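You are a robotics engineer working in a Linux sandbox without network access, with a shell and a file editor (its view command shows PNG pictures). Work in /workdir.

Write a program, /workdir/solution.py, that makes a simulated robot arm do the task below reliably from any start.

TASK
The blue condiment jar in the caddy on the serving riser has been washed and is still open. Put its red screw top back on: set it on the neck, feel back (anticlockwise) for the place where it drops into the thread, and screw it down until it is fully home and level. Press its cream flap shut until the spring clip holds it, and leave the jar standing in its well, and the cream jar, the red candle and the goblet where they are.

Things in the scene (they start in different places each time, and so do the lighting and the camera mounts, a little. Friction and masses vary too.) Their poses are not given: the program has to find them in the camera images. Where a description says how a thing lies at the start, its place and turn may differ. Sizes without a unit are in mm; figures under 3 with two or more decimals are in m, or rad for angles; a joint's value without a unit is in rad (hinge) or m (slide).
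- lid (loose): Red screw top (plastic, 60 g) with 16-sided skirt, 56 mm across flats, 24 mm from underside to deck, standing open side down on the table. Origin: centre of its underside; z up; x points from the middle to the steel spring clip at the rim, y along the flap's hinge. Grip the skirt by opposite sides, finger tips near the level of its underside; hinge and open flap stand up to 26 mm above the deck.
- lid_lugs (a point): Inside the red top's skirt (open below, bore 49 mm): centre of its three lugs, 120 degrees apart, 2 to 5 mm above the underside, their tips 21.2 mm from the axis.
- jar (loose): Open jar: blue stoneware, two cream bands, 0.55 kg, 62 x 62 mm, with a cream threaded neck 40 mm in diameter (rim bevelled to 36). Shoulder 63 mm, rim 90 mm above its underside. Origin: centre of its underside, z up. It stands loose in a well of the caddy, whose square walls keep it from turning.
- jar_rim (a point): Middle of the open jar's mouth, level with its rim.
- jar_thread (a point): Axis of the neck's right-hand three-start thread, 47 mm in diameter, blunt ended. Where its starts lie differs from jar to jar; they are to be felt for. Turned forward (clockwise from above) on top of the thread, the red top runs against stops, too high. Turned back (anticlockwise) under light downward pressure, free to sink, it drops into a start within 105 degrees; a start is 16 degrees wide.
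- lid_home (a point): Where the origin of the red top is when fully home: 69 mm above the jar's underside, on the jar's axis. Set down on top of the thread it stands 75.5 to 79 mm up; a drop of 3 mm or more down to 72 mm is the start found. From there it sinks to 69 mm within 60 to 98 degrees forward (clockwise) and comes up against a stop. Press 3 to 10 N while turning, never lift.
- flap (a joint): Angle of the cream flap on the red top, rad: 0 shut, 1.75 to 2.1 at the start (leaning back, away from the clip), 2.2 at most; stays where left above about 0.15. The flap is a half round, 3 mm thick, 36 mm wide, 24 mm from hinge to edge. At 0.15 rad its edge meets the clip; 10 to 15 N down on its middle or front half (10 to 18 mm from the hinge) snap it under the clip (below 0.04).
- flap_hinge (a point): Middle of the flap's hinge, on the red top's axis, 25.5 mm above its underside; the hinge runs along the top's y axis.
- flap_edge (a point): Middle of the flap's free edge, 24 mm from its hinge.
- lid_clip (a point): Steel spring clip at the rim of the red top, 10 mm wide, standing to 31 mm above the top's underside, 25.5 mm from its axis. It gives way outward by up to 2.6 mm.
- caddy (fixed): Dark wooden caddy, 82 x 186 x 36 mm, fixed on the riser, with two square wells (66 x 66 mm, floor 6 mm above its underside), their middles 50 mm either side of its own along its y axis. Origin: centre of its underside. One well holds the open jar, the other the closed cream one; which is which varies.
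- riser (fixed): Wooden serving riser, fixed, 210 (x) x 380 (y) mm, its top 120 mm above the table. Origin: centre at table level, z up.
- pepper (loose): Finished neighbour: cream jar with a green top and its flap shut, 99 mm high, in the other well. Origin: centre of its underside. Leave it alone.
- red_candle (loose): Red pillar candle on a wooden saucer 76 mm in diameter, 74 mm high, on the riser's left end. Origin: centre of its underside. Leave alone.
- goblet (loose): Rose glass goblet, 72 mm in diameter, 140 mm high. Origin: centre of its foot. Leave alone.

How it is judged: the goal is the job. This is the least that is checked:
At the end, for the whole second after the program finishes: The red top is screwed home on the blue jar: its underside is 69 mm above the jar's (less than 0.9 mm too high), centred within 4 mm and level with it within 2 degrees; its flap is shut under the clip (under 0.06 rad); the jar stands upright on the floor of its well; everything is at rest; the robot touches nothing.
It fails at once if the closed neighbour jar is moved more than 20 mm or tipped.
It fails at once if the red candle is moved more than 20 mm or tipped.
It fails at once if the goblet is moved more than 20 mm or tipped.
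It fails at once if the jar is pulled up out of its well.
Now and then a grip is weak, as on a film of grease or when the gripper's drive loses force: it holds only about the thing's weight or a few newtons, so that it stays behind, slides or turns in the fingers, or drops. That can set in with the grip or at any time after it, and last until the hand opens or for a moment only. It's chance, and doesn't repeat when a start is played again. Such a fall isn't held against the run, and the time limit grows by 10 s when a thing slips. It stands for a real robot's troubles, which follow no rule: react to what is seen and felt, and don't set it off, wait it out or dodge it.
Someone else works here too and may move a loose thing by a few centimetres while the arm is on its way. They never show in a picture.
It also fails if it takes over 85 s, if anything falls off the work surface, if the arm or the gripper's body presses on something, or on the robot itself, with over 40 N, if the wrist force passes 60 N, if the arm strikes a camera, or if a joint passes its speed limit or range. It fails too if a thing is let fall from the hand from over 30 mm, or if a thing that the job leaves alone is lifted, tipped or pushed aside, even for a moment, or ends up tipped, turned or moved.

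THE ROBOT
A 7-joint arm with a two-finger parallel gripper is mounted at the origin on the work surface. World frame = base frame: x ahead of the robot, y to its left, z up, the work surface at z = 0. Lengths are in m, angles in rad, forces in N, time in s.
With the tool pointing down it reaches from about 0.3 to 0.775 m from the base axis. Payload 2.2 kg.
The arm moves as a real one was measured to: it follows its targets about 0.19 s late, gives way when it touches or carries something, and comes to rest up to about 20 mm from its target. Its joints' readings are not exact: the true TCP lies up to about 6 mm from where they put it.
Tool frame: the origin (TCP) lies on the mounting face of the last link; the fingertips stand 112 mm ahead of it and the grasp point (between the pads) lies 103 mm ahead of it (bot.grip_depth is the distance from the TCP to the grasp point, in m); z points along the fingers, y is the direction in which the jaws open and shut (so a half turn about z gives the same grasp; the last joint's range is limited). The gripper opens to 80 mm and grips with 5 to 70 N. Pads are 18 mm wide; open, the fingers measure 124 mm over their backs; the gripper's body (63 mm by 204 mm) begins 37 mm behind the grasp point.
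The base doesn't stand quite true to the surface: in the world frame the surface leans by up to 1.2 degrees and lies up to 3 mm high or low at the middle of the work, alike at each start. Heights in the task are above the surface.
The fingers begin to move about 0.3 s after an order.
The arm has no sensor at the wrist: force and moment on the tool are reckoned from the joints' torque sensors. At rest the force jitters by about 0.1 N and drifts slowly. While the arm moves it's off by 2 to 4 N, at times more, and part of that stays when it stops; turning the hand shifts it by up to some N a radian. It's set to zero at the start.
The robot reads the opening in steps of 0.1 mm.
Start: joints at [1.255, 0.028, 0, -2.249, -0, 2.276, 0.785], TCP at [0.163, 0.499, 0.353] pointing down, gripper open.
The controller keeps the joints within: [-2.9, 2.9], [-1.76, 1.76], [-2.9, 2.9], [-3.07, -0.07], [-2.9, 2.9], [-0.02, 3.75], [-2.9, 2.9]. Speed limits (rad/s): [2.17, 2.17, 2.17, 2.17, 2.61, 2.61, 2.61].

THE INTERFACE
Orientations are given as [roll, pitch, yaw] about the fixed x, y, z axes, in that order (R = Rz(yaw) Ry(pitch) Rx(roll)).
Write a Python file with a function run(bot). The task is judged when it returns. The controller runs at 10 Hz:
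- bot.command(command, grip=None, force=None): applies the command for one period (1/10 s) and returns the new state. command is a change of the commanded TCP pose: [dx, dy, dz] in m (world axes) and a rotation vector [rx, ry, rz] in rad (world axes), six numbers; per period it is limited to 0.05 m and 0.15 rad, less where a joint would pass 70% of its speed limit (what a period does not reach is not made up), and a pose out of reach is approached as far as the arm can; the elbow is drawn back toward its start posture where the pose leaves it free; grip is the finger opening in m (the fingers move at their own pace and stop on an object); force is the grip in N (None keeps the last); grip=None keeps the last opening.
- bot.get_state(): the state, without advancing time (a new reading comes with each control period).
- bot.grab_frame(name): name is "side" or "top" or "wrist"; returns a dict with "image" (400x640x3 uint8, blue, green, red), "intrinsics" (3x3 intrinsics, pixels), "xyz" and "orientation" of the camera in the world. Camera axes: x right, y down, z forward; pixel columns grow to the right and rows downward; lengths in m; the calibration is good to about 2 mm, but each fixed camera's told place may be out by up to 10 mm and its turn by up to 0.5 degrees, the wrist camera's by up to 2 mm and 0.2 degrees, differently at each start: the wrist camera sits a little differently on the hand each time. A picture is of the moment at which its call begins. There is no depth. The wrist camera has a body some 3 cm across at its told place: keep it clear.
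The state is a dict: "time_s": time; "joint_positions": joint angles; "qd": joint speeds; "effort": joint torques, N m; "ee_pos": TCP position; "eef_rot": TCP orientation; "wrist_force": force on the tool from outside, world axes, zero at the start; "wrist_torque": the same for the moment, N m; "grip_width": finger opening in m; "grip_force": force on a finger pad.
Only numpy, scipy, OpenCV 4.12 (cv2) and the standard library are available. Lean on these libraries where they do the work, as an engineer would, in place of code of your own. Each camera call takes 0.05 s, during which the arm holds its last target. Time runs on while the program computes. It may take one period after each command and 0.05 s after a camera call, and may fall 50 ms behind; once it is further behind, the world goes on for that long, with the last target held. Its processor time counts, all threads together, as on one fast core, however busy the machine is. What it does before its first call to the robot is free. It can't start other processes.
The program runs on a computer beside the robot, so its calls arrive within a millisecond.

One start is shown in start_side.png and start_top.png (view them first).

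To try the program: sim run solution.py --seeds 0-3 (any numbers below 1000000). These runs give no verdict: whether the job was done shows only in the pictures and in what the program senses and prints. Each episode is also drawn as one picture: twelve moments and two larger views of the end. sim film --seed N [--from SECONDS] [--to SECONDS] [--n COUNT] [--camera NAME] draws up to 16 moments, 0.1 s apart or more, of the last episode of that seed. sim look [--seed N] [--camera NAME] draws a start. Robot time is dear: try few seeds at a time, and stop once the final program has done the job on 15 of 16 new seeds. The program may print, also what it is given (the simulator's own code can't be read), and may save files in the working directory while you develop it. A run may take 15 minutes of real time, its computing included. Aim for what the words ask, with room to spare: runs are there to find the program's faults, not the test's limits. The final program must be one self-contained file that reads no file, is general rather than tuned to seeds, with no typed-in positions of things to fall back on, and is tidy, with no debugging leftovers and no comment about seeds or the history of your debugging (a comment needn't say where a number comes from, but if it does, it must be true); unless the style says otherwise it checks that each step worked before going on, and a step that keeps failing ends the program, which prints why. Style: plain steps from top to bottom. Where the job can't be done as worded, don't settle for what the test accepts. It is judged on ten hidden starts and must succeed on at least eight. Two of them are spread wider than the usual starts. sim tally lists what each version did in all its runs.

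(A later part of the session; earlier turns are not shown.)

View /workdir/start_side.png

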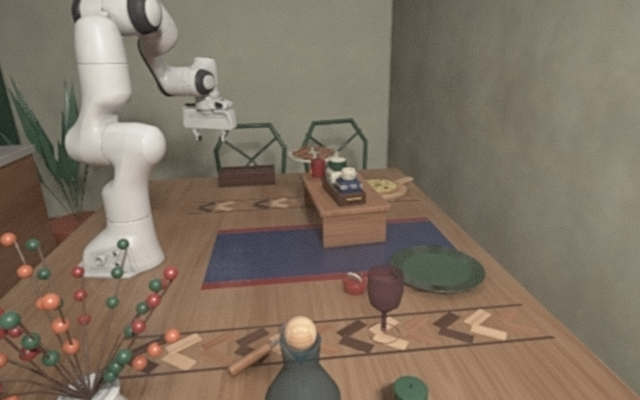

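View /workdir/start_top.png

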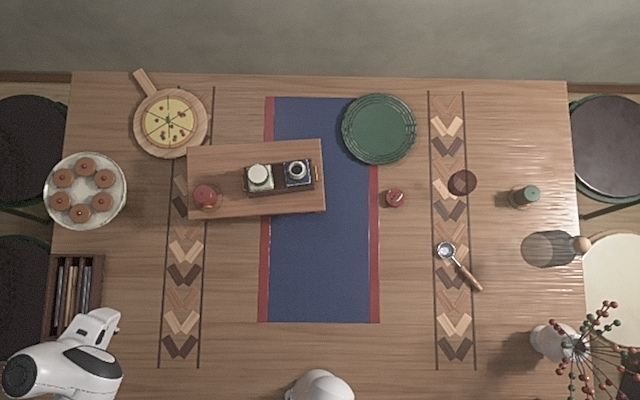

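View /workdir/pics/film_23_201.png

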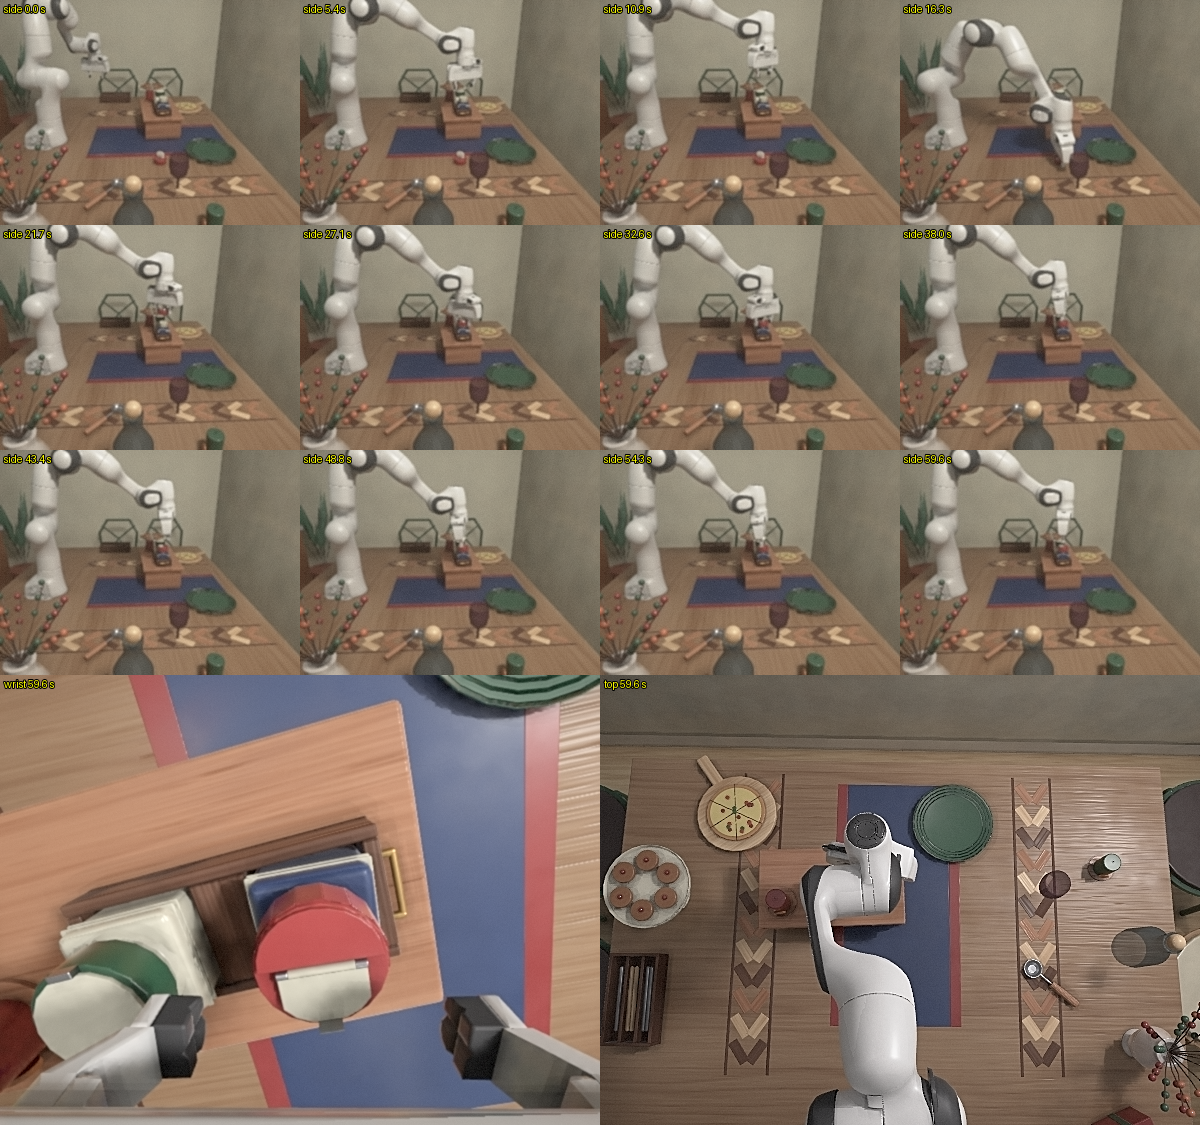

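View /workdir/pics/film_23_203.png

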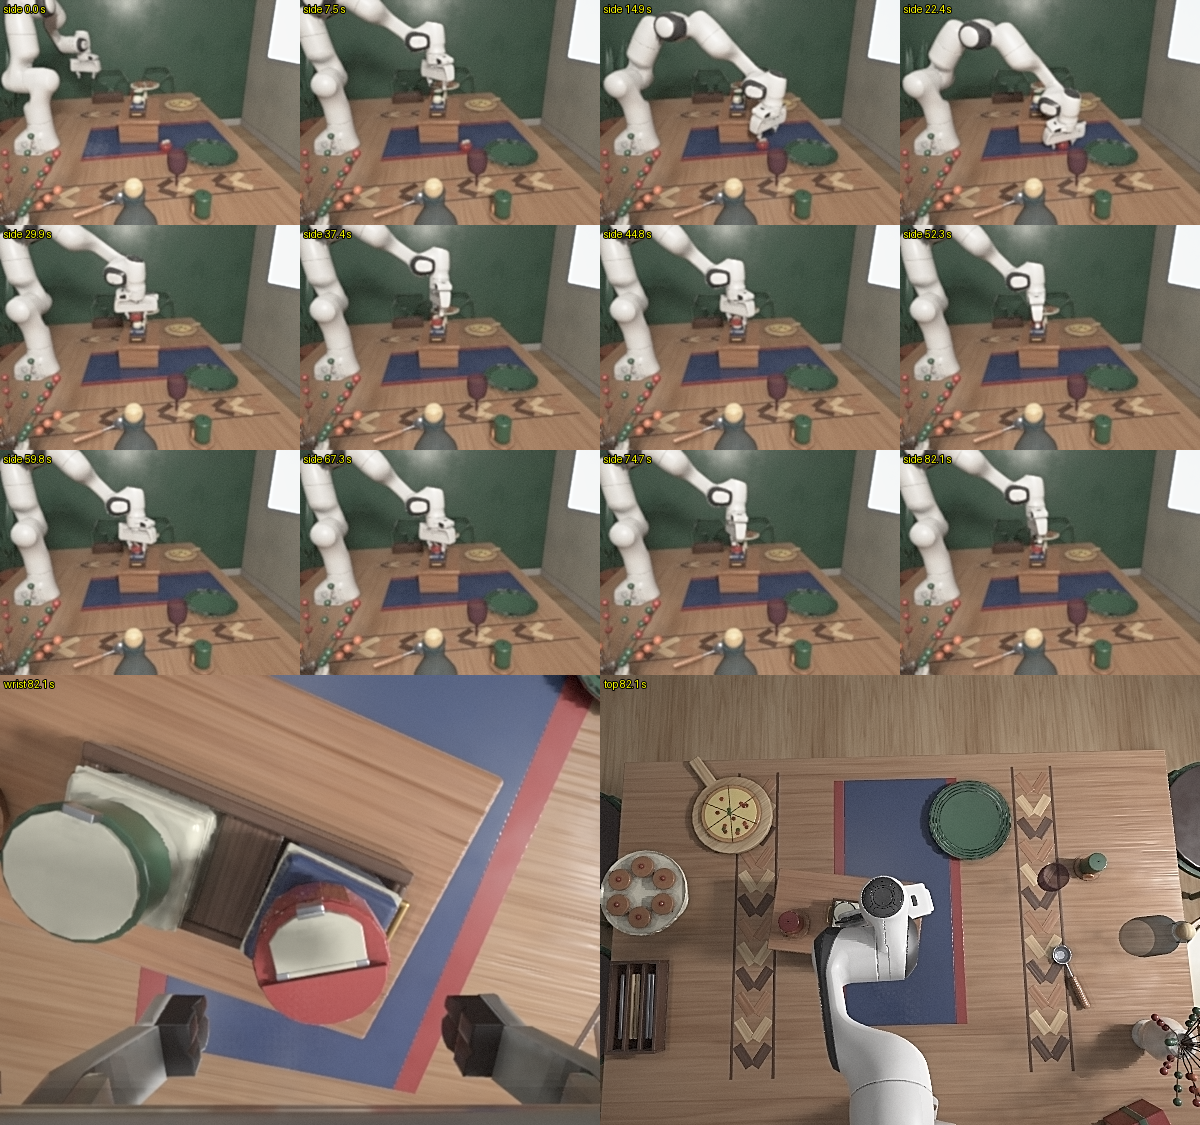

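```bash
cd /workdir && sim run dev.py --seeds 201,203 > out.txt; cat out.txt >> all.txt; grep -v -E ' (rim|holes|lower|press)( |$)|drawn' out.txt | cut -c1-220
```

```text
seed 201: ran (43.7 s, 0.4 s of it while the program computed)
  peaks (forces smoothed over 0.04 s; joint_speed as a share of its limit): {'wrist_N': 21.91, 'joint_speed': 0.45}
  printed:
     10.2 calib [581.59  56.69 217.46] [ 0.85 -1.29  0.9   0.02] [-1.1  -0.22] 0.95
     10.2 approach [ 5.09  0.   25.  ] upright room 25.0
     12.5 see [ 541.19 -229.76    1.46] [237.04 107.23] 0.59 0.76
     12.5 shift [ 6.59 -3.31  1.46] error [ 1.45 -7.28]
     12.5 approach [12.49  0.   25.  ] upright room 25.0
     14.3 see [ 541.76 -229.94   -1.15] [236.49 101.69] 0.69 0.94
     16.1 grasp [ 541.49 -230.63   -0.63] 235.31 0.83 1.53
     16.8 loose [ 0.    0.22 -0.41] [ 1.65  0.69  0.58 -1.32] 0.83
     16.8 held [-1.25  0.03  6.83] -135.4 -0.26 0.87 55.62
     17.6 loose [-0.41 -0.07 -1.01] [ 0.16  0.27  0.75 -0.78] 0.82
     17.6 held [-1.75  0.09  7.52] -135.66 -0.26 0.87 55.62
     21.3 loose [0.15 0.26 0.16] [ 0.06  1.81  1.02 -0.28] 0.78
     21.3 held [-0.8  -0.12  6.01] -135.93 -0.26 0.81 55.62
     21.3 rim2 [0.21 0.38 0.  ] 1.0
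     26.2 loose [-0.03 -0.14  0.01] [ 0.9  -0.21  0.27  0.16] 0.81
     26.2 held [-1.25  0.13  6.54] -135.25 -0.26 0.82 55.62
     26.2 touch 73.91 0.09 False
     26.2 back 73.91
     26.6 loose [-0.14 -0.36 -0.12] [ 0.55  0.05 -0.01  0.31] 0.81
     26.6 held [-1.42  0.18  6.72] -135.54 -0.26 0.81 55.62
     26.6 dropped sunk 72.41 50.41 False
     31.3 loose [ 0.04  0.13 -0.07] [ 0.44  0.52 -0.03 -0.9 ] 0.94
     31.3 held [-1.07 -0.04  6.06] -135.84 -0.26 0.9 55.62
     31.3 forward stop 69.83 -53.92 False
    The top sank from 72.4 to 69.8 mm and met its stop.
     34.5 see [581.14  57.36 197.29] [178.92 102.55] 0.68 0.92
     40.3 pressed [-1.77 -0.31 29.94] 3.93
     42.3 see [581.57  57.49 197.29] [178.29   4.41] 0.88 0.92
     42.3 flap 4.41 True
    The flap stands at 0.08 rad; its snap was felt.
    Done: the top is screwed home and its flap is shut.
    weak []
    log d/r_61643.pkl
seed 203: ran (73.7 s, 0.9 s of it while the program computed)
  peaks (forces smoothed over 0.04 s; joint_speed as a share of its limit): {'wrist_N': 21.75, 'joint_speed': 0.45}; upsets: ['lid was moved 23 mm at 13.5 s']
  printed:
     10.2 calib [473.46  21.76 216.93] [ 0.78 -2.09  0.46  0.04] [-0.54 -0.98] 0.91
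     10.2 approach [-39.1  11.   25. ] upright room -8.13
     11.8 see [ 590.7  -129.67    0.93] [105.87 118.49] 0.58 0.74
     11.8 shift [  6.46 -14.24   0.93] error [2.92 1.61]
     11.8 approach [-50.89  11.    25.  ] upright room -8.13
     14.2 see [ 577.89 -113.05   -2.01] [106.82 100.69] 0.66 0.83
     16.4 see [ 579.43 -111.49    0.93] [286.22  63.42] 0.55 0.79
     16.4 shift [  6.46 -14.24   0.93] error [-11.27  18.18]
     16.4 approach [-69.4   16.    19.82] upright room -9.47
     20.4 see [ 578.83 -112.87   -1.05] [106.44 112.91] 0.82 0.97
     22.2 grasp [ 579.38 -115.15    1.68] 107.84 0.84 4.35
     24.4 grasp [ 579.16 -115.16    1.55] 107.94 0.87 1.5
     25.2 loose [1.18 0.59 0.35] [-2.24 -0.34  1.74 -0.81] 0.83
     25.2 held [ 1.09 -0.34  7.07] 177.2 16.07 0.85 55.62
     25.9 loose [0.29 0.27 0.65] [-2.56 -0.34  2.79 -0.59] 0.84
     25.9 held [ 1.04 -0.32  7.11] 177.1 16.07 0.85 55.62
     28.7 loose [ 1.5  -1.63  0.35] [-6.76 -0.22 -2.7  -3.34] 0.85
     28.7 held [ 2.63 -1.75  6.26] 170.52 18.94 0.85 55.62
     33.2 loose [-0.02 -0.35  0.17] [-0.02 -0.14 -0.42 -0.12] 0.8
     33.2 held [ 2.76 -1.67  6.02] 170.71 18.94 0.8 55.62
     33.2 touch 83.0 -0.54 False
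    Gripping the top afresh on the jar.
     38.2 see [473.21  22.81 204.44] [ 87.58 117.37] 0.73 0.93
     39.7 grasp [473.82  22.63 205.3 ] 87.76 0.91 0.94
     40.5 loose [-0.04  1.   -0.33] [ 0.61 -0.31  1.2  -1.57] 0.83
     40.5 held [-0.14  0.    8.48] 46.7 -0.21 0.86 55.62
     40.9 loose [0.74 0.58 0.23] [-0.34  0.38  1.27 -1.44] 0.83
     40.9 held [-0.16  0.07  8.45] 46.99 -0.21 0.89 55.62
     40.9 back 77.37
     42.7 loose [0.48 0.18 4.13] [ 2.41 -0.48 -0.35 -1.21] 0.85
     42.7 held [0.09 0.06 3.58] 46.48 -0.21 0.82 55.62
     42.7 dropped sunk 73.09 78.23 True
    Gripping the top afresh on the jar.
     45.7 see [472.89  23.38 198.58] [123.49 123.97] 0.7 0.92
     47.4 grasp [473.45  23.48 200.34] 124.2 0.8 1.9
     48.2 loose [-0.41  0.11  0.2 ] [-0.33 -0.21 -0.22 -0.13] 0.73
     48.2 held [ 0.32 -0.33  6.15] 67.86 -0.02 0.74 55.62
     48.6 loose [-0.01  0.1   0.2 ] [ 0.08 -0.35 -0.21  0.16] 0.76
     48.6 held [ 0.4  -0.38  6.12] 67.97 -0.02 0.77 55.62
     48.6 back 73.26
     49.1 loose [-0.    0.13  0.29] [ 0.32  0.71 -0.15  0.16] 0.79
     49.1 held [ 0.45 -0.4   5.94] 68.2 -0.02 0.78 55.62
     49.1 dropped sunk 73.25 55.93 False
     51.8 loose [0.17 0.05 3.01] [ 3.04  1.59  1.13 -0.13] 0.78
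     51.8 held [ 0.77 -0.05  2.18] 69.94 -0.02 0.86 56.0
     51.8 forward weak 70.67 -11.69 True
    Gripping the top afresh on the jar.
     55.3 see [473.88  23.54 197.72] [ 56.13 128.24] 0.68 0.94
     57.1 grasp [473.85  22.86 197.47] 55.86 0.83 0.37
     57.9 loose [-0.05  0.13 -0.69] [ 0.66 -0.54  1.19 -1.25] 0.74
     57.9 held [-1.26  0.01  8.36] 0.7 0.1 0.83 55.62
     58.3 loose [ 0.98  0.42 -0.21] [-0.16 -0.52  1.01 -2.42] 0.75
     58.3 held [-1.04  0.13  8.08] 0.99 0.1 0.79 55.62
     61.0 loose [-0.01 -0.28 -0.6 ] [ 1.6  -0.31  0.53 -1.32] 0.85
     61.0 held [-1.5   0.26  8.47] 1.99 0.1 0.85 55.62
     61.0 forward stop 69.32 14.74 False
    The top sank from 69.9 to 69.3 mm and met its stop.
     62.9 see [473.46  22.04 196.25] [ 24.79 130.44] 0.74 0.9
     70.3 pressed [ 0.19  0.56 31.07] 0.39
     72.3 see [472.86  21.63 196.25] [25.25  0.65] 0.82 0.84
     72.3 flap 0.65 False
    The flap stands at 0.01 rad; its snap was not felt.
    Done: the top is screwed home and its flap is shut.
    weak [(42.5, 7), (42.6, 6), (51.2, 13), (51.3, 10), (51.4, 10), (51.5, 10), (51.6, 10), (51.7, 10), (51.8, 10), (52.0, 10), (52.1, 10), (52.2, 10)]
    log d/r_47912.pkl
2 run
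```

```bash
cd /workdir && cat show.py; python3 - <<'E'
import pickle,numpy as np
np.set_printoptions(precision=1,suppress=True,linewidth=200)
for f,t0,t1 in (('d/r_47912.pkl',66,71.2),('d/r_61643.pkl',37,41)):
    log,fr,m=pickle.load(open(f,'rb')); print(f,[(round(a,1),b) for a,b in m if b in('press','pressed')])
    for l in log:
        if t0<=l['time_s']<=t1: print(round(l['time_s'],1),l['tip']*1e3,l['goal'][:3]*1e3,np.array(l['wrist_force']),round(l['grip_width']*1e3,1))
E
```

```bash
cd /workdir && python3 - <<'E'
import pickle,numpy as np,cv2,glob,os
fs=sorted(glob.glob('d/r_*.pkl'),key=os.path.getmtime)[-14:]
ims=[]
for f in fs:
    log,fr,m=pickle.load(open(f,'rb'))
    idx=[i for i,x in enumerate(fr) if any(b=='flap' and abs(a-x['st']['time_s'])<.01 for a,b in m)]
    for i in idx:
        im=cv2.resize(fr[i]['image'][185:375,245:435],None,fx=2,fy=2,interpolation=cv2.INTER_CUBIC); cv2.putText(im,f[4:-4]+' %.0f'%fr[i]['st']['time_s'],(5,20),0,.6,(255,255,255),2); ims.append(im)
ims=ims[-12:]
while len(ims)%4: ims.append(ims[0]*0)
cv2.imwrite('m.png',np.vstack([np.hstack(ims[i:i+4]) for i in range(0,len(ims),4)]))
E
```

View /workdir/m.png

```text
import sys,pickle,numpy as np,cv2
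from plot import plot
from scipy.spatial.transform import Rotation as R
log,fr,marks=pickle.load(open(sys.argv[1],'rb'))
t0,t1=map(float,sys.argv[2:4]) if len(sys.argv)>2 else (0,999)
log=[l for l in log if t0<=l['time_s']<=t1]
G=lambda k:np.array([l[k] for l in log])
t=G('time_s');goal=G('goal');Rm=R.from_rotvec(G('rot'));Rd=R.from_euler('xyz',np.c_[np.full(len(t),np.pi),goal[:,4],goal[:,3]])
xa=Rm.apply([1,0,0]);yaw=np.unwrap(np.arctan2(xa[:,1],xa[:,0]));za=Rm.apply([0,0,1])-Rd.apply([0,0,1])
z=G('tip')[:,2]*1e3
plot(t,[('tip-exp',np.clip((G('tip')-G('exp')[:,:3])*1e3,-6,6)),('trim',G('trim')[:,:3]*1e3),('z',np.clip(z,z.min(),z.min()+(25 if t1<999 else 999))),('tilt',np.degrees(za[:,:2])),('yaw',np.degrees(yaw)),('lag',np.degrees((goal[:,3]-yaw+np.pi)%(2*np.pi)-np.pi)),('F',G('wrist_force')),('M',G('wrist_torque')),('w',np.clip(G('grip_width')*1e3,53,59)),('gf',G('grip_force'))],H=165,marks=marks)
w=[cv2.putText(f['image'][:,120:520].copy(),'%.1f'%f['st']['time_s'],(5,25),0,.8,(0,255,0),2) for f in fr if f['cam']=='wrist' and t0<=f['st']['time_s']<=t1][:20]
w+=[np.zeros((400,400,3),np.uint8)]*(-len(w)%5)
if w: cv2.imwrite('m2.png',np.vstack([np.hstack(w[i:i+5]) for i in range(0,len(w),5)]))
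d/r_47912.pkl [(68.5, 'press'), (70.3, 'pressed')]
66.0 [448.7  12.  234.5] [464.5  17.9 234.7] [-3.4  1.8 -1.1] 0.5
66.2 [453.3  13.5 234.6] [469.2  20.1 234.5] [-4.5  2.   0.5] 0.5
66.2 [459.2  15.2 235.2] [473.4  22.  234.4] [-3.5  1.8 -1. ] 0.5
66.3 [465.   16.9 235.2] [476.7  23.5 234.3] [-4.1  2.2  1.2] 0.5
66.5 [470.2  18.4 234.1] [479.   24.6 234.3] [-2.9  2.5 -0.1] 0.5
66.5 [475.   19.7 232.6] [479.8  25.  234.2] [-3.5  3.1 -1.9] 0.5
66.7 [478.8  20.5 231.7] [479.8  25.  234.2] [-3.   3.5 -2. ] 0.5
66.8 [480.9  20.9 231.9] [479.8  25.  234.2] [-2.4  3.3 -0.6] 0.5
66.8 [481.6  21.3 232.9] [479.8  25.  234.2] [-1.8  2.8 -1.9] 0.5
67.0 [481.9  21.8 233.6] [479.8  25.  234.2] [-1.3  3.1 -0.7] 0.5
67.0 [481.9  22.1 233.7] [479.8  25.  234.2] [-1.1  3.2 -0.9] 0.5
67.2 [481.6  22.5 233.6] [479.8  25.  234.2] [-1.3  2.3 -1.1] 0.5
67.2 [481.3  22.9 233.5] [479.8  25.  234.2] [-1.   2.2 -1.6] 0.5
67.3 [481.2  23.4 233.5] [479.8  25.  234.2] [-1.6  1.6 -1.7] 0.5
67.5 [481.2  23.5 233.5] [479.8  25.  234.2] [-1.8  1.5 -1.9] 0.5
67.5 [481.2  23.6 233.5] [479.8  25.  234.2] [-1.7  1.4 -2.2] 0.5
67.7 [481.2  23.6 233.5] [479.8  25.  234.2] [-1.7  1.4 -1.9] 0.5
67.8 [481.2  23.9 233.5] [479.8  25.  234.2] [-2.1  1.6 -2.3] 0.5
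67.8 [481.2  24.3 233.5] [479.8  25.  234.2] [-1.6  1.9 -2.1] 0.5
68.0 [481.1  24.6 233.5] [479.8  25.  234.2] [-1.9  1.4 -2. ] 0.5
68.0 [481.1  24.7 233.5] [479.8  25.  234.2] [-1.7  1.5 -1.9] 0.5
68.2 [481.1  24.8 233.5] [479.8  25.  234.2] [-1.7  1.4 -1.9] 0.5
68.2 [481.1  24.8 233.5] [479.8  25.  234.2] [-1.8  1.3 -1.9] 0.5
68.3 [481.1  24.9 233.5] [479.8  25.  234.2] [-2.   1.4 -1.7] 0.5
68.5 [481.1  25.  233.5] [479.8  25.  234.2] [-2.1  1.6 -1.6] 0.5
68.5 [481.1  25.1 233.5] [479.8  25.  234.2] [-2.2  1.4 -1.6] 0.5
68.7 [481.1  25.1 233.5] [479.8  25.  232.2] [-2.4  1.3 -1.5] 0.5
68.8 [481.1  25.2 233.5] [479.8  25.  230.2] [-2.4  1.3 -1.6] 0.5
68.8 [481.1  25.2 233.5] [479.8  25.  228.2] [-2.3  1.4 -1.9] 0.5
69.0 [481.   25.3 233.4] [479.8  25.  226.2] [-2.2  1.3 -1.5] 0.5
69.0 [480.4  25.3 232.9] [479.8  25.  224.2] [-1.   1.8 -1.1] 0.5
69.2 [479.5  25.2 231.8] [479.8  25.  222.2] [-0.5  1.9  0.4] 0.5
69.2 [479.4  25.2 231.7] [479.8  25.  220.2] [-0.1  2.2  1.2] 0.5
69.3 [479.4  25.2 231.6] [479.8  25.  218.2] [0.4 2.4 1.8] 0.5
69.5 [479.5  25.3 231.3] [479.8  25.  214.7] [-0.2  2.9  2.8] 0.5
69.5 [479.7  25.3 230.8] [479.8  25.  211.2] [-1.4  3.1  4.3] 0.5
69.7 [480.   25.4 230.2] [479.8  25.  207.7] [-0.9  3.   1.1] 0.5
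69.8 [480.   25.5 227.7] [479.8  25.  205.7] [-4.5  2.1 11.9] 0.5
69.8 [479.8  25.5 227.7] [479.8  25.  202.2] [-4.4  2.6 10.8] 0.5
70.0 [479.8  25.5 227.7] [479.8  25.  198.7] [-4.2  2.6 11. ] 0.5
70.0 [479.8  25.5 227.6] [479.8  25.  195.2] [-5.1  2.2 13. ] 0.5
70.2 [479.9  25.5 227.5] [479.8  25.  191.7] [-5.5  1.9 16. ] 0.5
70.2 [479.9  25.5 227.4] [479.8  25.  188.2] [-6.6  1.8 17.9] 0.5
70.3 [480.   25.5 227.3] [479.8  25.  188.2] [-7.4  1.9 20. ] 0.5
70.5 [480.   25.5 227.3] [479.8  25.  198. ] [-7.5  1.6 19.8] 0.5
70.5 [480.   25.5 227.5] [479.8  25.  207.8] [-7.2  1.4 16.2] 0.5
70.7 [480.1  25.5 227.7] [479.8  25.  217.6] [-6.6  1.7 11.7] 0.5
70.8 [479.7  25.5 228. ] [479.8  25.  227.3] [-3.2  1.8  5.9] 0.5
70.8 [479.4  25.5 228.5] [479.5  25.4 228.9] [-1.   1.8  0.3] 0.5
71.0 [479.1  25.5 228.6] [478.9  25.1 231.3] [-1.3  2.  -0.9] 0.5
71.0 [479.1  25.6 228.7] [478.1  24.6 234.8] [-1.8  2.2 -1.3] 0.5
71.2 [479.3  25.9 229.6] [477.1  24.1 238.9] [-3.   2.9 -2.4] 6.6
d/r_61643.pkl [(38.5, 'press'), (40.3, 'pressed')]
37.0 [614.9  56.1 235.6] [613.1  56.7 236.3] [4.1 0.3 2.7] 0.5
37.1 [615.   56.1 235.7] [612.2  56.8 236.3] [3.2 0.5 2.9] 0.5
37.2 [615.   56.1 235.7] [609.7  56.8 236.2] [3.3 0.6 3.1] 0.5
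37.3 [614.5  56.  235.1] [606.   56.9 236.1] [4.4 0.2 2.4] 0.5
37.4 [613.5  55.9 233.7] [601.4  57.  236. ] [ 3.4 -1.3  2.9] 0.5
37.5 [611.3  55.6 232. ] [596.3  57.1 235.9] [ 2.7 -1.6  3.2] 0.5
37.6 [607.6  55.2 231.6] [591.   57.2 235.7] [ 3.1 -0.5  0.6] 0.5
37.7 [602.7  55.  232.6] [585.9  57.3 235.6] [ 3.8 -1.6  0. ] 0.5
37.8 [597.2  55.2 234. ] [581.3  57.4 235.5] [ 3.9 -0.6  1.8] 0.5
37.9 [591.4  55.8 235.2] [577.5  57.4 235.4] [ 4.7 -0.3  2. ] 0.5
38.0 [586.1  56.3 235.9] [575.1  57.5 235.3] [3.5 0.5 2.7] 0.5
38.1 [581.6  56.5 235.8] [574.1  57.5 235.3] [4.7 0.7 0.9] 0.5
38.2 [578.1  56.5 235.3] [574.1  57.5 235.3] [3.4 0.6 1.4] 0.5
38.3 [575.8  56.5 234.8] [574.1  57.5 235.3] [4.  0.7 1.7] 0.5
38.4 [574.6  56.5 234.8] [574.1  57.5 235.3] [3.9 1.3 1. ] 0.5
38.5 [574.2  56.7 235.2] [574.1  57.5 235.3] [3.7 1.8 0. ] 0.5
38.6 [574.2  56.8 235.3] [574.1  57.5 233.3] [ 3.3  2.  -0.1] 0.5
38.7 [574.  57. 235.] [574.1  57.5 231.3] [3.7 2.  0.7] 0.5
38.8 [573.6  56.9 234.1] [574.1  57.5 229.3] [3.5 1.3 0.9] 0.5
38.9 [573.   56.9 232.9] [574.1  57.5 227.3] [4.5 1.4 1. ] 0.5
39.0 [572.5  57.  231.9] [574.1  57.5 225.3] [3.9 0.8 2.7] 0.5
39.1 [572.7  57.  231.9] [574.1  57.5 223.3] [3.5 0.9 3.2] 0.5
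39.2 [572.6  57.  231.7] [574.1  57.5 219.8] [3.3 1.  4. ] 0.5
39.3 [572.6  57.  231.4] [574.1  57.5 216.3] [3.5 0.9 5.2] 0.5
39.4 [572.6  57.  231.2] [574.1  57.5 212.8] [2.6 1.5 6.7] 0.5
39.5 [572.5  57.  230.7] [574.1  57.5 209.3] [2.2 1.4 8.7] 0.5
39.6 [572.5  57.  230.5] [574.1  57.5 205.8] [ 1.9  1.6 10.4] 0.5
39.7 [572.2  57.  229.7] [574.1  57.5 202.3] [3.8 1.3 3.4] 0.5
39.8 [572.4  57.2 227.8] [574.1  57.5 198.8] [-0.3 -0.  10.1] 0.5
39.9 [572.3  57.2 227.5] [574.1  57.5 195.3] [-0.4 -0.  15.4] 0.5
40.0 [572.3  57.2 227.5] [574.1  57.5 191.8] [-1.  -0.2 16.3] 0.5
40.1 [572.3  57.2 227.4] [574.1  57.5 188.3] [-1.7 -0.2 18.2] 0.5
40.2 [572.4  57.2 227.3] [574.1  57.5 184.8] [-2.5 -0.4 20.2] 0.5
40.3 [572.4  57.2 227.2] [574.1  57.5 184.8] [-3.2 -0.5 22. ] 0.5
40.4 [572.4  57.2 227.2] [574.1  57.5 195.4] [-3.1 -0.4 21.9] 0.5
40.5 [572.5  57.2 227.4] [574.1  57.5 206. ] [-3.7 -0.6 19.3] 0.5
40.6 [572.6  57.2 227.7] [574.1  57.5 216.6] [-2.5 -0.7 14.9] 0.5
40.7 [572.4  57.1 228.1] [574.1  57.5 227.2] [2.3 0.3 5.5] 0.5
40.8 [572.2  57.1 228.9] [572.7  57.1 229. ] [ 3.7 -0.3  0.3] 0.5
40.9 [572.1  57.2 229.8] [573.5  57.2 231.5] [ 3.8 -0.1 -0.4] 0.5
41.0 [571.9  57.  230.6] [574.7  57.2 235.2] [4.5 0.4 0.1] 0.5
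```

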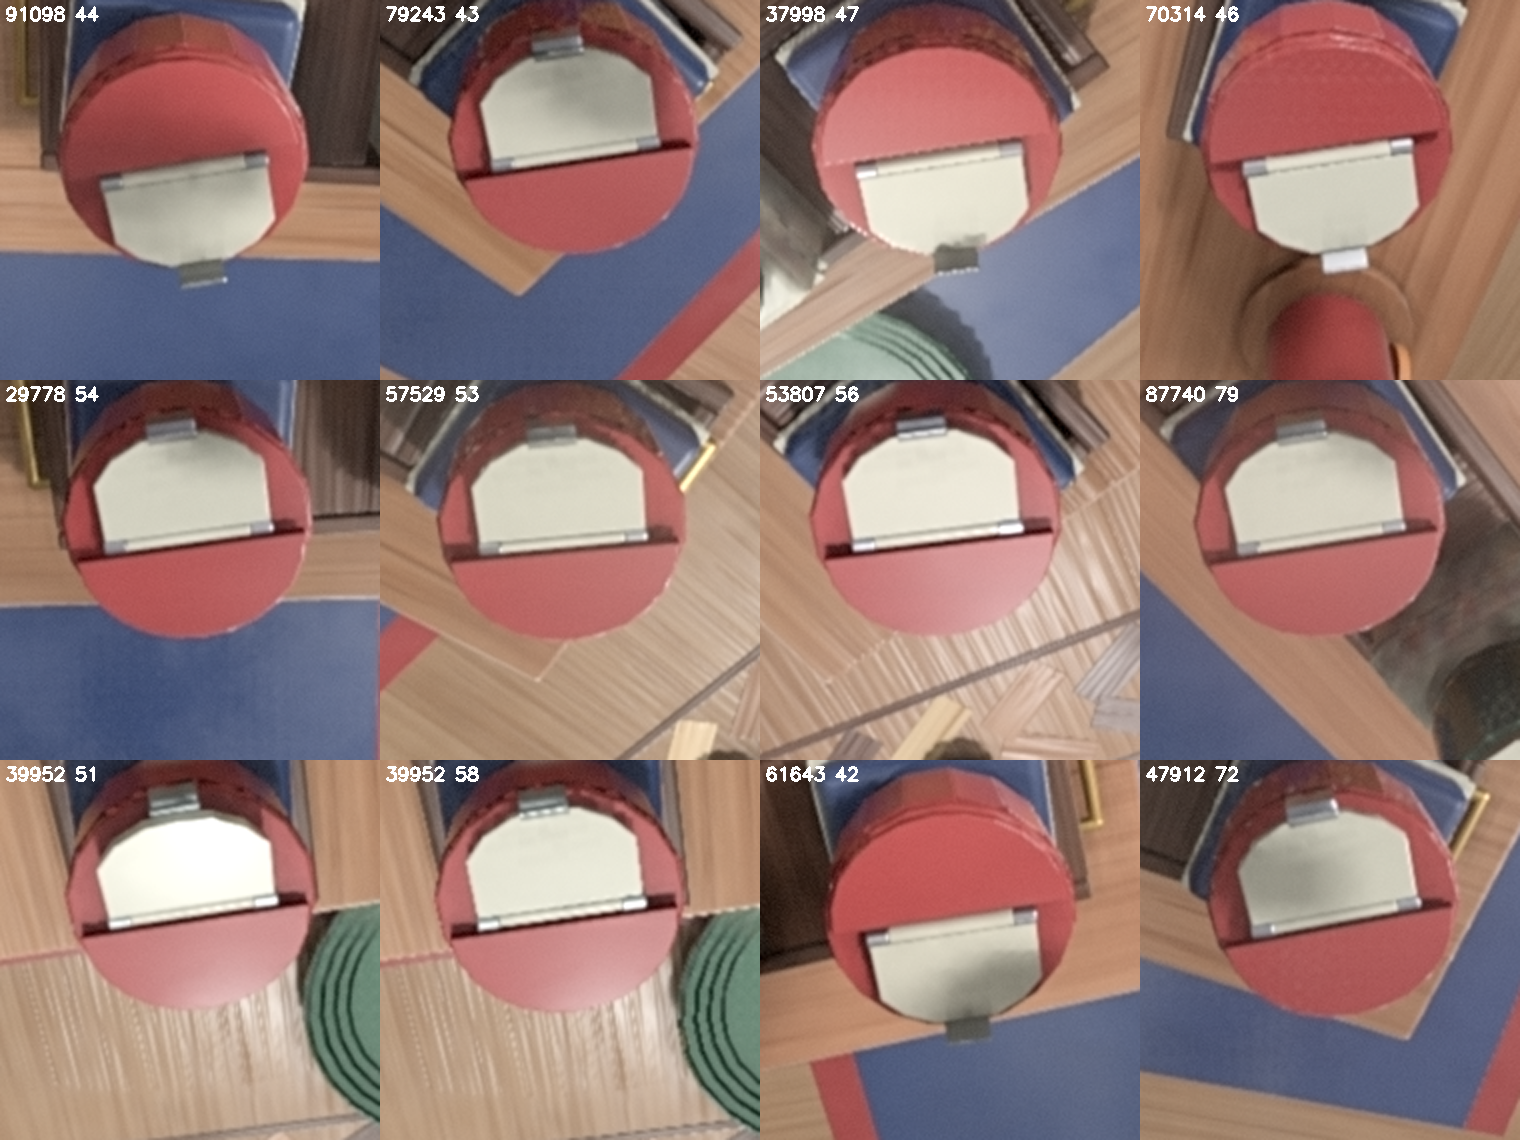

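```bash
cd /workdir && cat off.py; cat > t7.py <<'E'
from body import *
import body,pickle
body.note=lambda *a:print(*a)
np.set_printoptions(precision=2,suppress=True,linewidth=200)
log,fr,m=pickle.load(open('d/r_47912.pkl','rb'))
print([(round(l['time_s'],1),round(l['grip_force']),round(l['grip_width']*1e3,1)) for l in log if 25<l['time_s']<29.2])
ims=[]
for f in fr:
    t=f['st']['time_s']
    if 25<t<34 and f['cam']=='wrist':
        im=cv2.resize(f['image'][150:400,200:480],None,fx=2,fy=2,interpolation=cv2.INTER_CUBIC); cv2.putText(im,'%.1f'%t,(5,20),0,.7,(255,255,255),2); ims.append(im)
ims=ims[:6]+[ims[0]*0]*(6-len(ims))
cv2.imwrite('m.png',np.vstack([np.hstack(ims[:3]),np.hstack(ims[3:])]))
E
python3 t7.py
```

View /workdir/m.png

```text
from body import *
import body,pickle,sys
np.set_printoptions(precision=2,suppress=True,linewidth=200)
body.note=lambda *a:print('   ',*a)
class A:
    def __init__(s,f):
        c=Calibration(*f['cal']); s.v=c.view(f,f['st']); p,s.rot=c.true_pose(f['st']); s.tip=p+s.rot.apply(.112*UP); s.yaw=azimuth(s.rot.apply([1,0,0])); s.width=f['st']['grip_width']
    def look(s): return s.v
def frame(n,t):
    fr=[f for f in pickle.load(open(n,'rb'))[1] if f['cam']=='wrist']; return A(min(fr,key=lambda f:abs(f['st']['time_s']-t)))
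if __name__=='__main__':
  for n,t0,rel,ry,fl,ts in (('d/r_44655.pkl',22.7,[-1.6,0,8],-22,106,(18.2,19.1,22.7,28.2)),('d/r_29778.pkl',27.9,[.7,0,7.3],-68,107,(21.6,24.2,27.9,33.2,37.9,42.5,49.3))):
    a=frame(n,t0); h=Hold(a,np.r_[a.tip+a.rot.apply(np.array(rel)*MM),a.yaw+ry*DEG,fl*DEG,0,0])
    for t in ts: print(t); h.seen_again(frame(n,t))
[(25.1, 50, 55.6), (25.2, 50, 55.6), (25.3, 50, 55.6), (25.4, 50, 55.6), (25.5, 50, 55.6), (25.6, 50, 55.6), (25.7, 50, 55.6), (25.8, 50, 55.6), (25.9, 50, 55.6), (26.1, 50, 55.6), (26.2, 50, 55.6), (26.3, 50, 55.6), (26.4, 50, 55.6), (26.5, 50, 55.6), (26.6, 50, 55.6), (26.7, 50, 55.6), (26.8, 50, 55.6), (26.9, 50, 55.6), (27.0, 50, 55.6), (27.1, 50, 55.6), (27.2, 50, 55.6), (27.3, 50, 55.6), (27.4, 50, 55.6), (27.5, 50, 55.6), (27.6, 50, 55.6), (27.7, 50, 55.6), (27.8, 50, 55.6), (27.9, 50, 55.6), (28.0, 50, 55.6), (28.1, 50, 55.6), (28.2, 50, 55.6), (28.3, 50, 55.6), (28.4, 50, 55.6), (28.5, 50, 55.6), (28.6, 50, 55.6), (28.7, 50, 55.6), (28.8, 50, 55.6), (28.9, 50, 55.6), (29.0, 50, 55.6), (29.1, 50, 55.6)]
```

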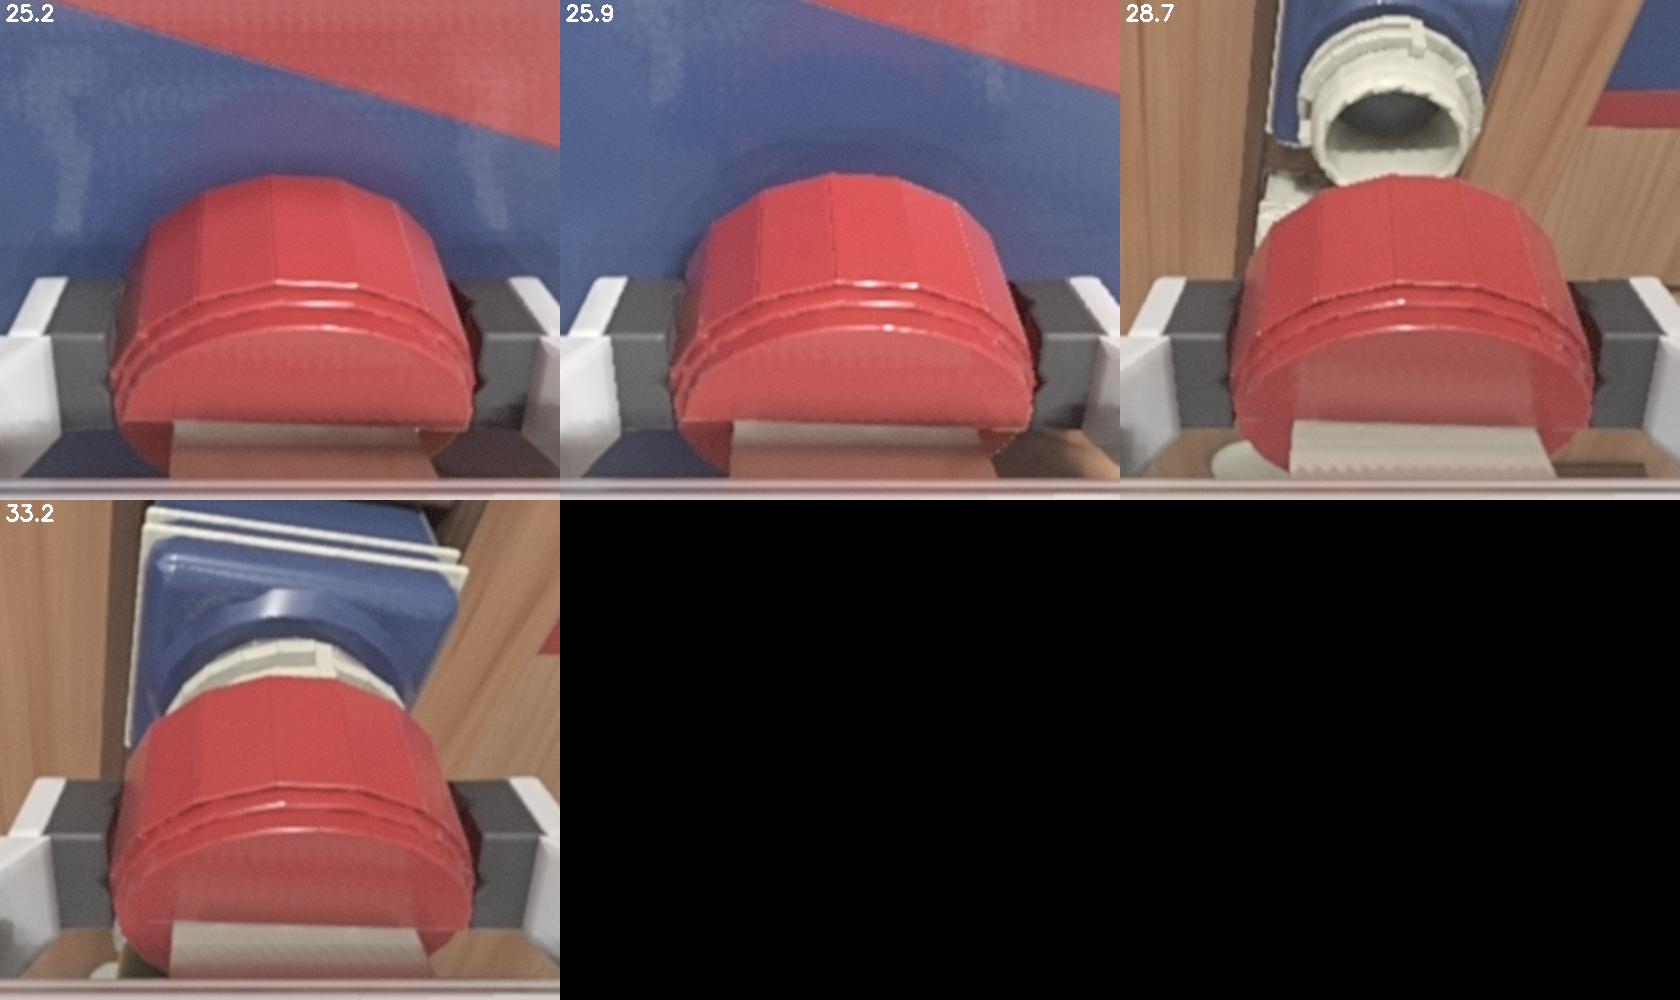

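```bash
cd /workdir && cat > t8.py <<'E'
from off import *
import glob,os
A.holds_skirt=Arm.holds_skirt
body.note=lambda *a:0
for n in sorted(glob.glob('d/r_*.pkl'),key=os.path.getmtime)[-14:]:
    log,fr,m=pickle.load(open(n,'rb')); fr=[f for f in fr if f['cam']=='wrist']; print(n)
    F=lambda t:A(min(fr,key=lambda f:abs(f['st']['time_s']-t)))
    pose=hold=None
    for k,(t,w) in enumerate(m):
        if w=='see': ts=t
        if w=='grasp':
            a=F(ts); g=F(t); pose=see_lid(a,g.tip-GRIP_HEIGHT*UP,.02)
            if pose is None: hold=None; continue
            pose,_=fit_lid(g.look(),pose,HELD); hold=None; fresh=True
        if w=='loose' and pose is not None:
            a=F(t)
            if hold is None: hold=Hold(a,pose)
            e=hold.pose(a); p1,a1=fit_lid(a.v,e,HELD); p2,a2=fit_lid(a.v,e,LOOSE)
            h1,h2=Hold(a,p1),Hold(a,p2); tl=np.linalg.norm(p2[5:]-e[5:])/DEG
            if tl>2.2 or a1<.72 or a2-a1>.04 or h1.differs(hold) or abs(h1.offset[1])>.7*MM:
                print('  %.1f held'%t,(h1.offset-hold.offset)/MM,'y %.1f'%(h1.offset[1]/MM),'%.1f'%(wrap(p1[3]-e[3])/DEG),'%.2f'%a1,' loose',(h2.offset-hold.offset)/MM,'%.1f'%(wrap(p2[3]-e[3])/DEG),'tilt %.1f %.2f'%(tl,a2))
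            if fresh or h1.differs(hold): hold=h1
            fresh=False
E
python3 t8.py
```

```text
d/r_44655.pkl
  28.2 held [-2.81  0.17 -0.75] y 0.2 -0.8 0.81  loose [-2.66  0.78 -0.12] 0.2 tilt 2.4 0.89
d/r_71034.pkl
d/r_91843.pkl
  34.7 held [ 0.52 -1.17 -1.19] y -0.4 -0.8 0.90  loose [ 0.73 -0.87 -0.64] -0.7 tilt 2.2 0.92
  37.3 held [0.3  0.24 0.72] y -0.2 4.0 0.64  loose [-0.31  0.44  0.76] 4.4 tilt 3.0 0.66
d/r_91098.pkl
  18.6 held [-0.4   0.    0.36] y 0.0 -0.3 0.81  loose [-0.94  0.01  0.03] -0.6 tilt 4.0 0.84
  29.3 held [-0.21 -0.13  0.07] y -0.1 -0.5 0.68  loose [-0.47 -0.11 -0.02] -1.1 tilt 1.7 0.74
d/r_79243.pkl
  26.6 held [ 0.07 -0.02 -0.14] y -0.0 0.3 0.78  loose [0.33 0.25 0.66] 0.3 tilt 2.0 0.87
  31.3 held [-0.11  0.02 -0.17] y 0.0 0.5 0.86  loose [-0.2  -0.34  0.05] 0.1 tilt 0.9 0.90
d/r_37998.pkl
d/r_70314.pkl
d/r_29778.pkl
  36.5 held [-0.06 -0.02  0.07] y 0.3 -0.2 0.80  loose [-0.18  0.13 -0.21] -0.3 tilt 1.0 0.85
  38.3 held [ 0.39 -0.26 -0.63] y 0.1 0.1 0.84  loose [ 0.05 -0.44 -0.85] -0.3 tilt 1.2 0.89
d/r_57529.pkl
  19.8 held [ 0.32 -0.02 -0.56] y -0.3 -0.2 0.95  loose [-1.7   0.04 -1.09] -0.8 tilt 4.1 0.87
  20.6 held [-0.1   0.01  0.12] y -0.3 0.0 0.93  loose [-1.59  0.03 -0.52] -0.5 tilt 3.4 0.88
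d/r_53807.pkl
d/r_87740.pkl
  18.1 held [-1.47  0.23  2.45] y -0.0 1.1 0.84  loose [-1.48  0.32  3.04] 1.5 tilt 0.9 0.83
  44.1 held [-0.94 -0.75  1.73] y -1.3 0.8 0.76  loose [-0.34  0.33 -1.02] 0.8 tilt 3.9 0.89
  44.9 held [ 0.06 -0.04  0.08] y -1.3 -0.1 0.73  loose [ 0.28  1.3  -2.47] 0.5 tilt 4.3 0.90
  47.0 held [ 0.84  0.39 -1.84] y -0.9 -1.4 0.72  loose [-0.11  1.99 -1.88] 1.3 tilt 5.2 0.89
  50.1 held [ 0.72  0.36 -1.64] y -0.9 -1.0 0.72  loose [ 0.19  1.73 -2.03] 1.2 tilt 4.4 0.91
  51.1 held [ 0.47  0.34 -1.27] y -0.9 -1.1 0.68  loose [-0.09  1.89 -1.88] 1.1 tilt 4.9 0.91
  54.9 held [ 0.88  0.29 -1.6 ] y -1.0 -0.6 0.72  loose [ 0.1   1.74 -2.15] 1.4 tilt 4.8 0.87
  56.3 held [-1.42  0.28 -1.86] y -1.0 -6.5 0.77  loose [-2.64  1.74 -1.65] -6.1 tilt 3.8 0.90
  61.9 held [-0.04  0.01  0.04] y -0.2 0.0 0.83  loose [-0.41  0.51 -0.17] 1.3 tilt 2.1 0.93
  62.4 held [ 0.   -0.01 -0.02] y -0.2 -0.2 0.84  loose [-0.36  0.44 -0.25] 1.0 tilt 2.0 0.93
  67.3 held [-0.27  0.03  0.52] y -0.2 -1.0 0.85  loose [-0.47  0.07  0.07] 0.6 tilt 1.8 0.90
d/r_39952.pkl
d/r_61643.pkl
d/r_47912.pkl
  25.2 held [ 0.16 -0.87 -0.22] y -0.2 -0.1 0.80  loose [-0.2  -1.3  -0.29] -2.2 tilt 1.9 0.84
  25.9 held [-0.32 -0.15  0.35] y -0.3 0.1 0.85  loose [-0.6  -0.55 -0.26] -2.4 tilt 2.9 0.83
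  28.7 held [ 0.13 -0.32 -0.22] y -0.5 0.1 0.80  loose [ 1.3  -1.6  -0.54] -6.6 tilt 4.3 0.82
  33.2 held [ 0.16 -0.15 -0.35] y -0.3 0.2 0.73  loose [ 1.53 -1.56 -0.77] -6.7 tilt 4.6 0.83
  42.7 held [ 0.12 -0.04 -3.84] y 0.0 2.1 0.84  loose [ 0.34  0.34 -3.98] 2.8 tilt 1.2 0.84
  51.8 held [ 0.25  0.29 -3.37] y -0.0 2.2 0.84  loose [ 0.17 -0.07 -2.97] 3.0 tilt 1.1 0.77
  58.3 held [-0.06  0.04  0.06] y -0.0 -0.1 0.81  loose [1.26 0.69 0.07] 0.3 tilt 2.9 0.82
```

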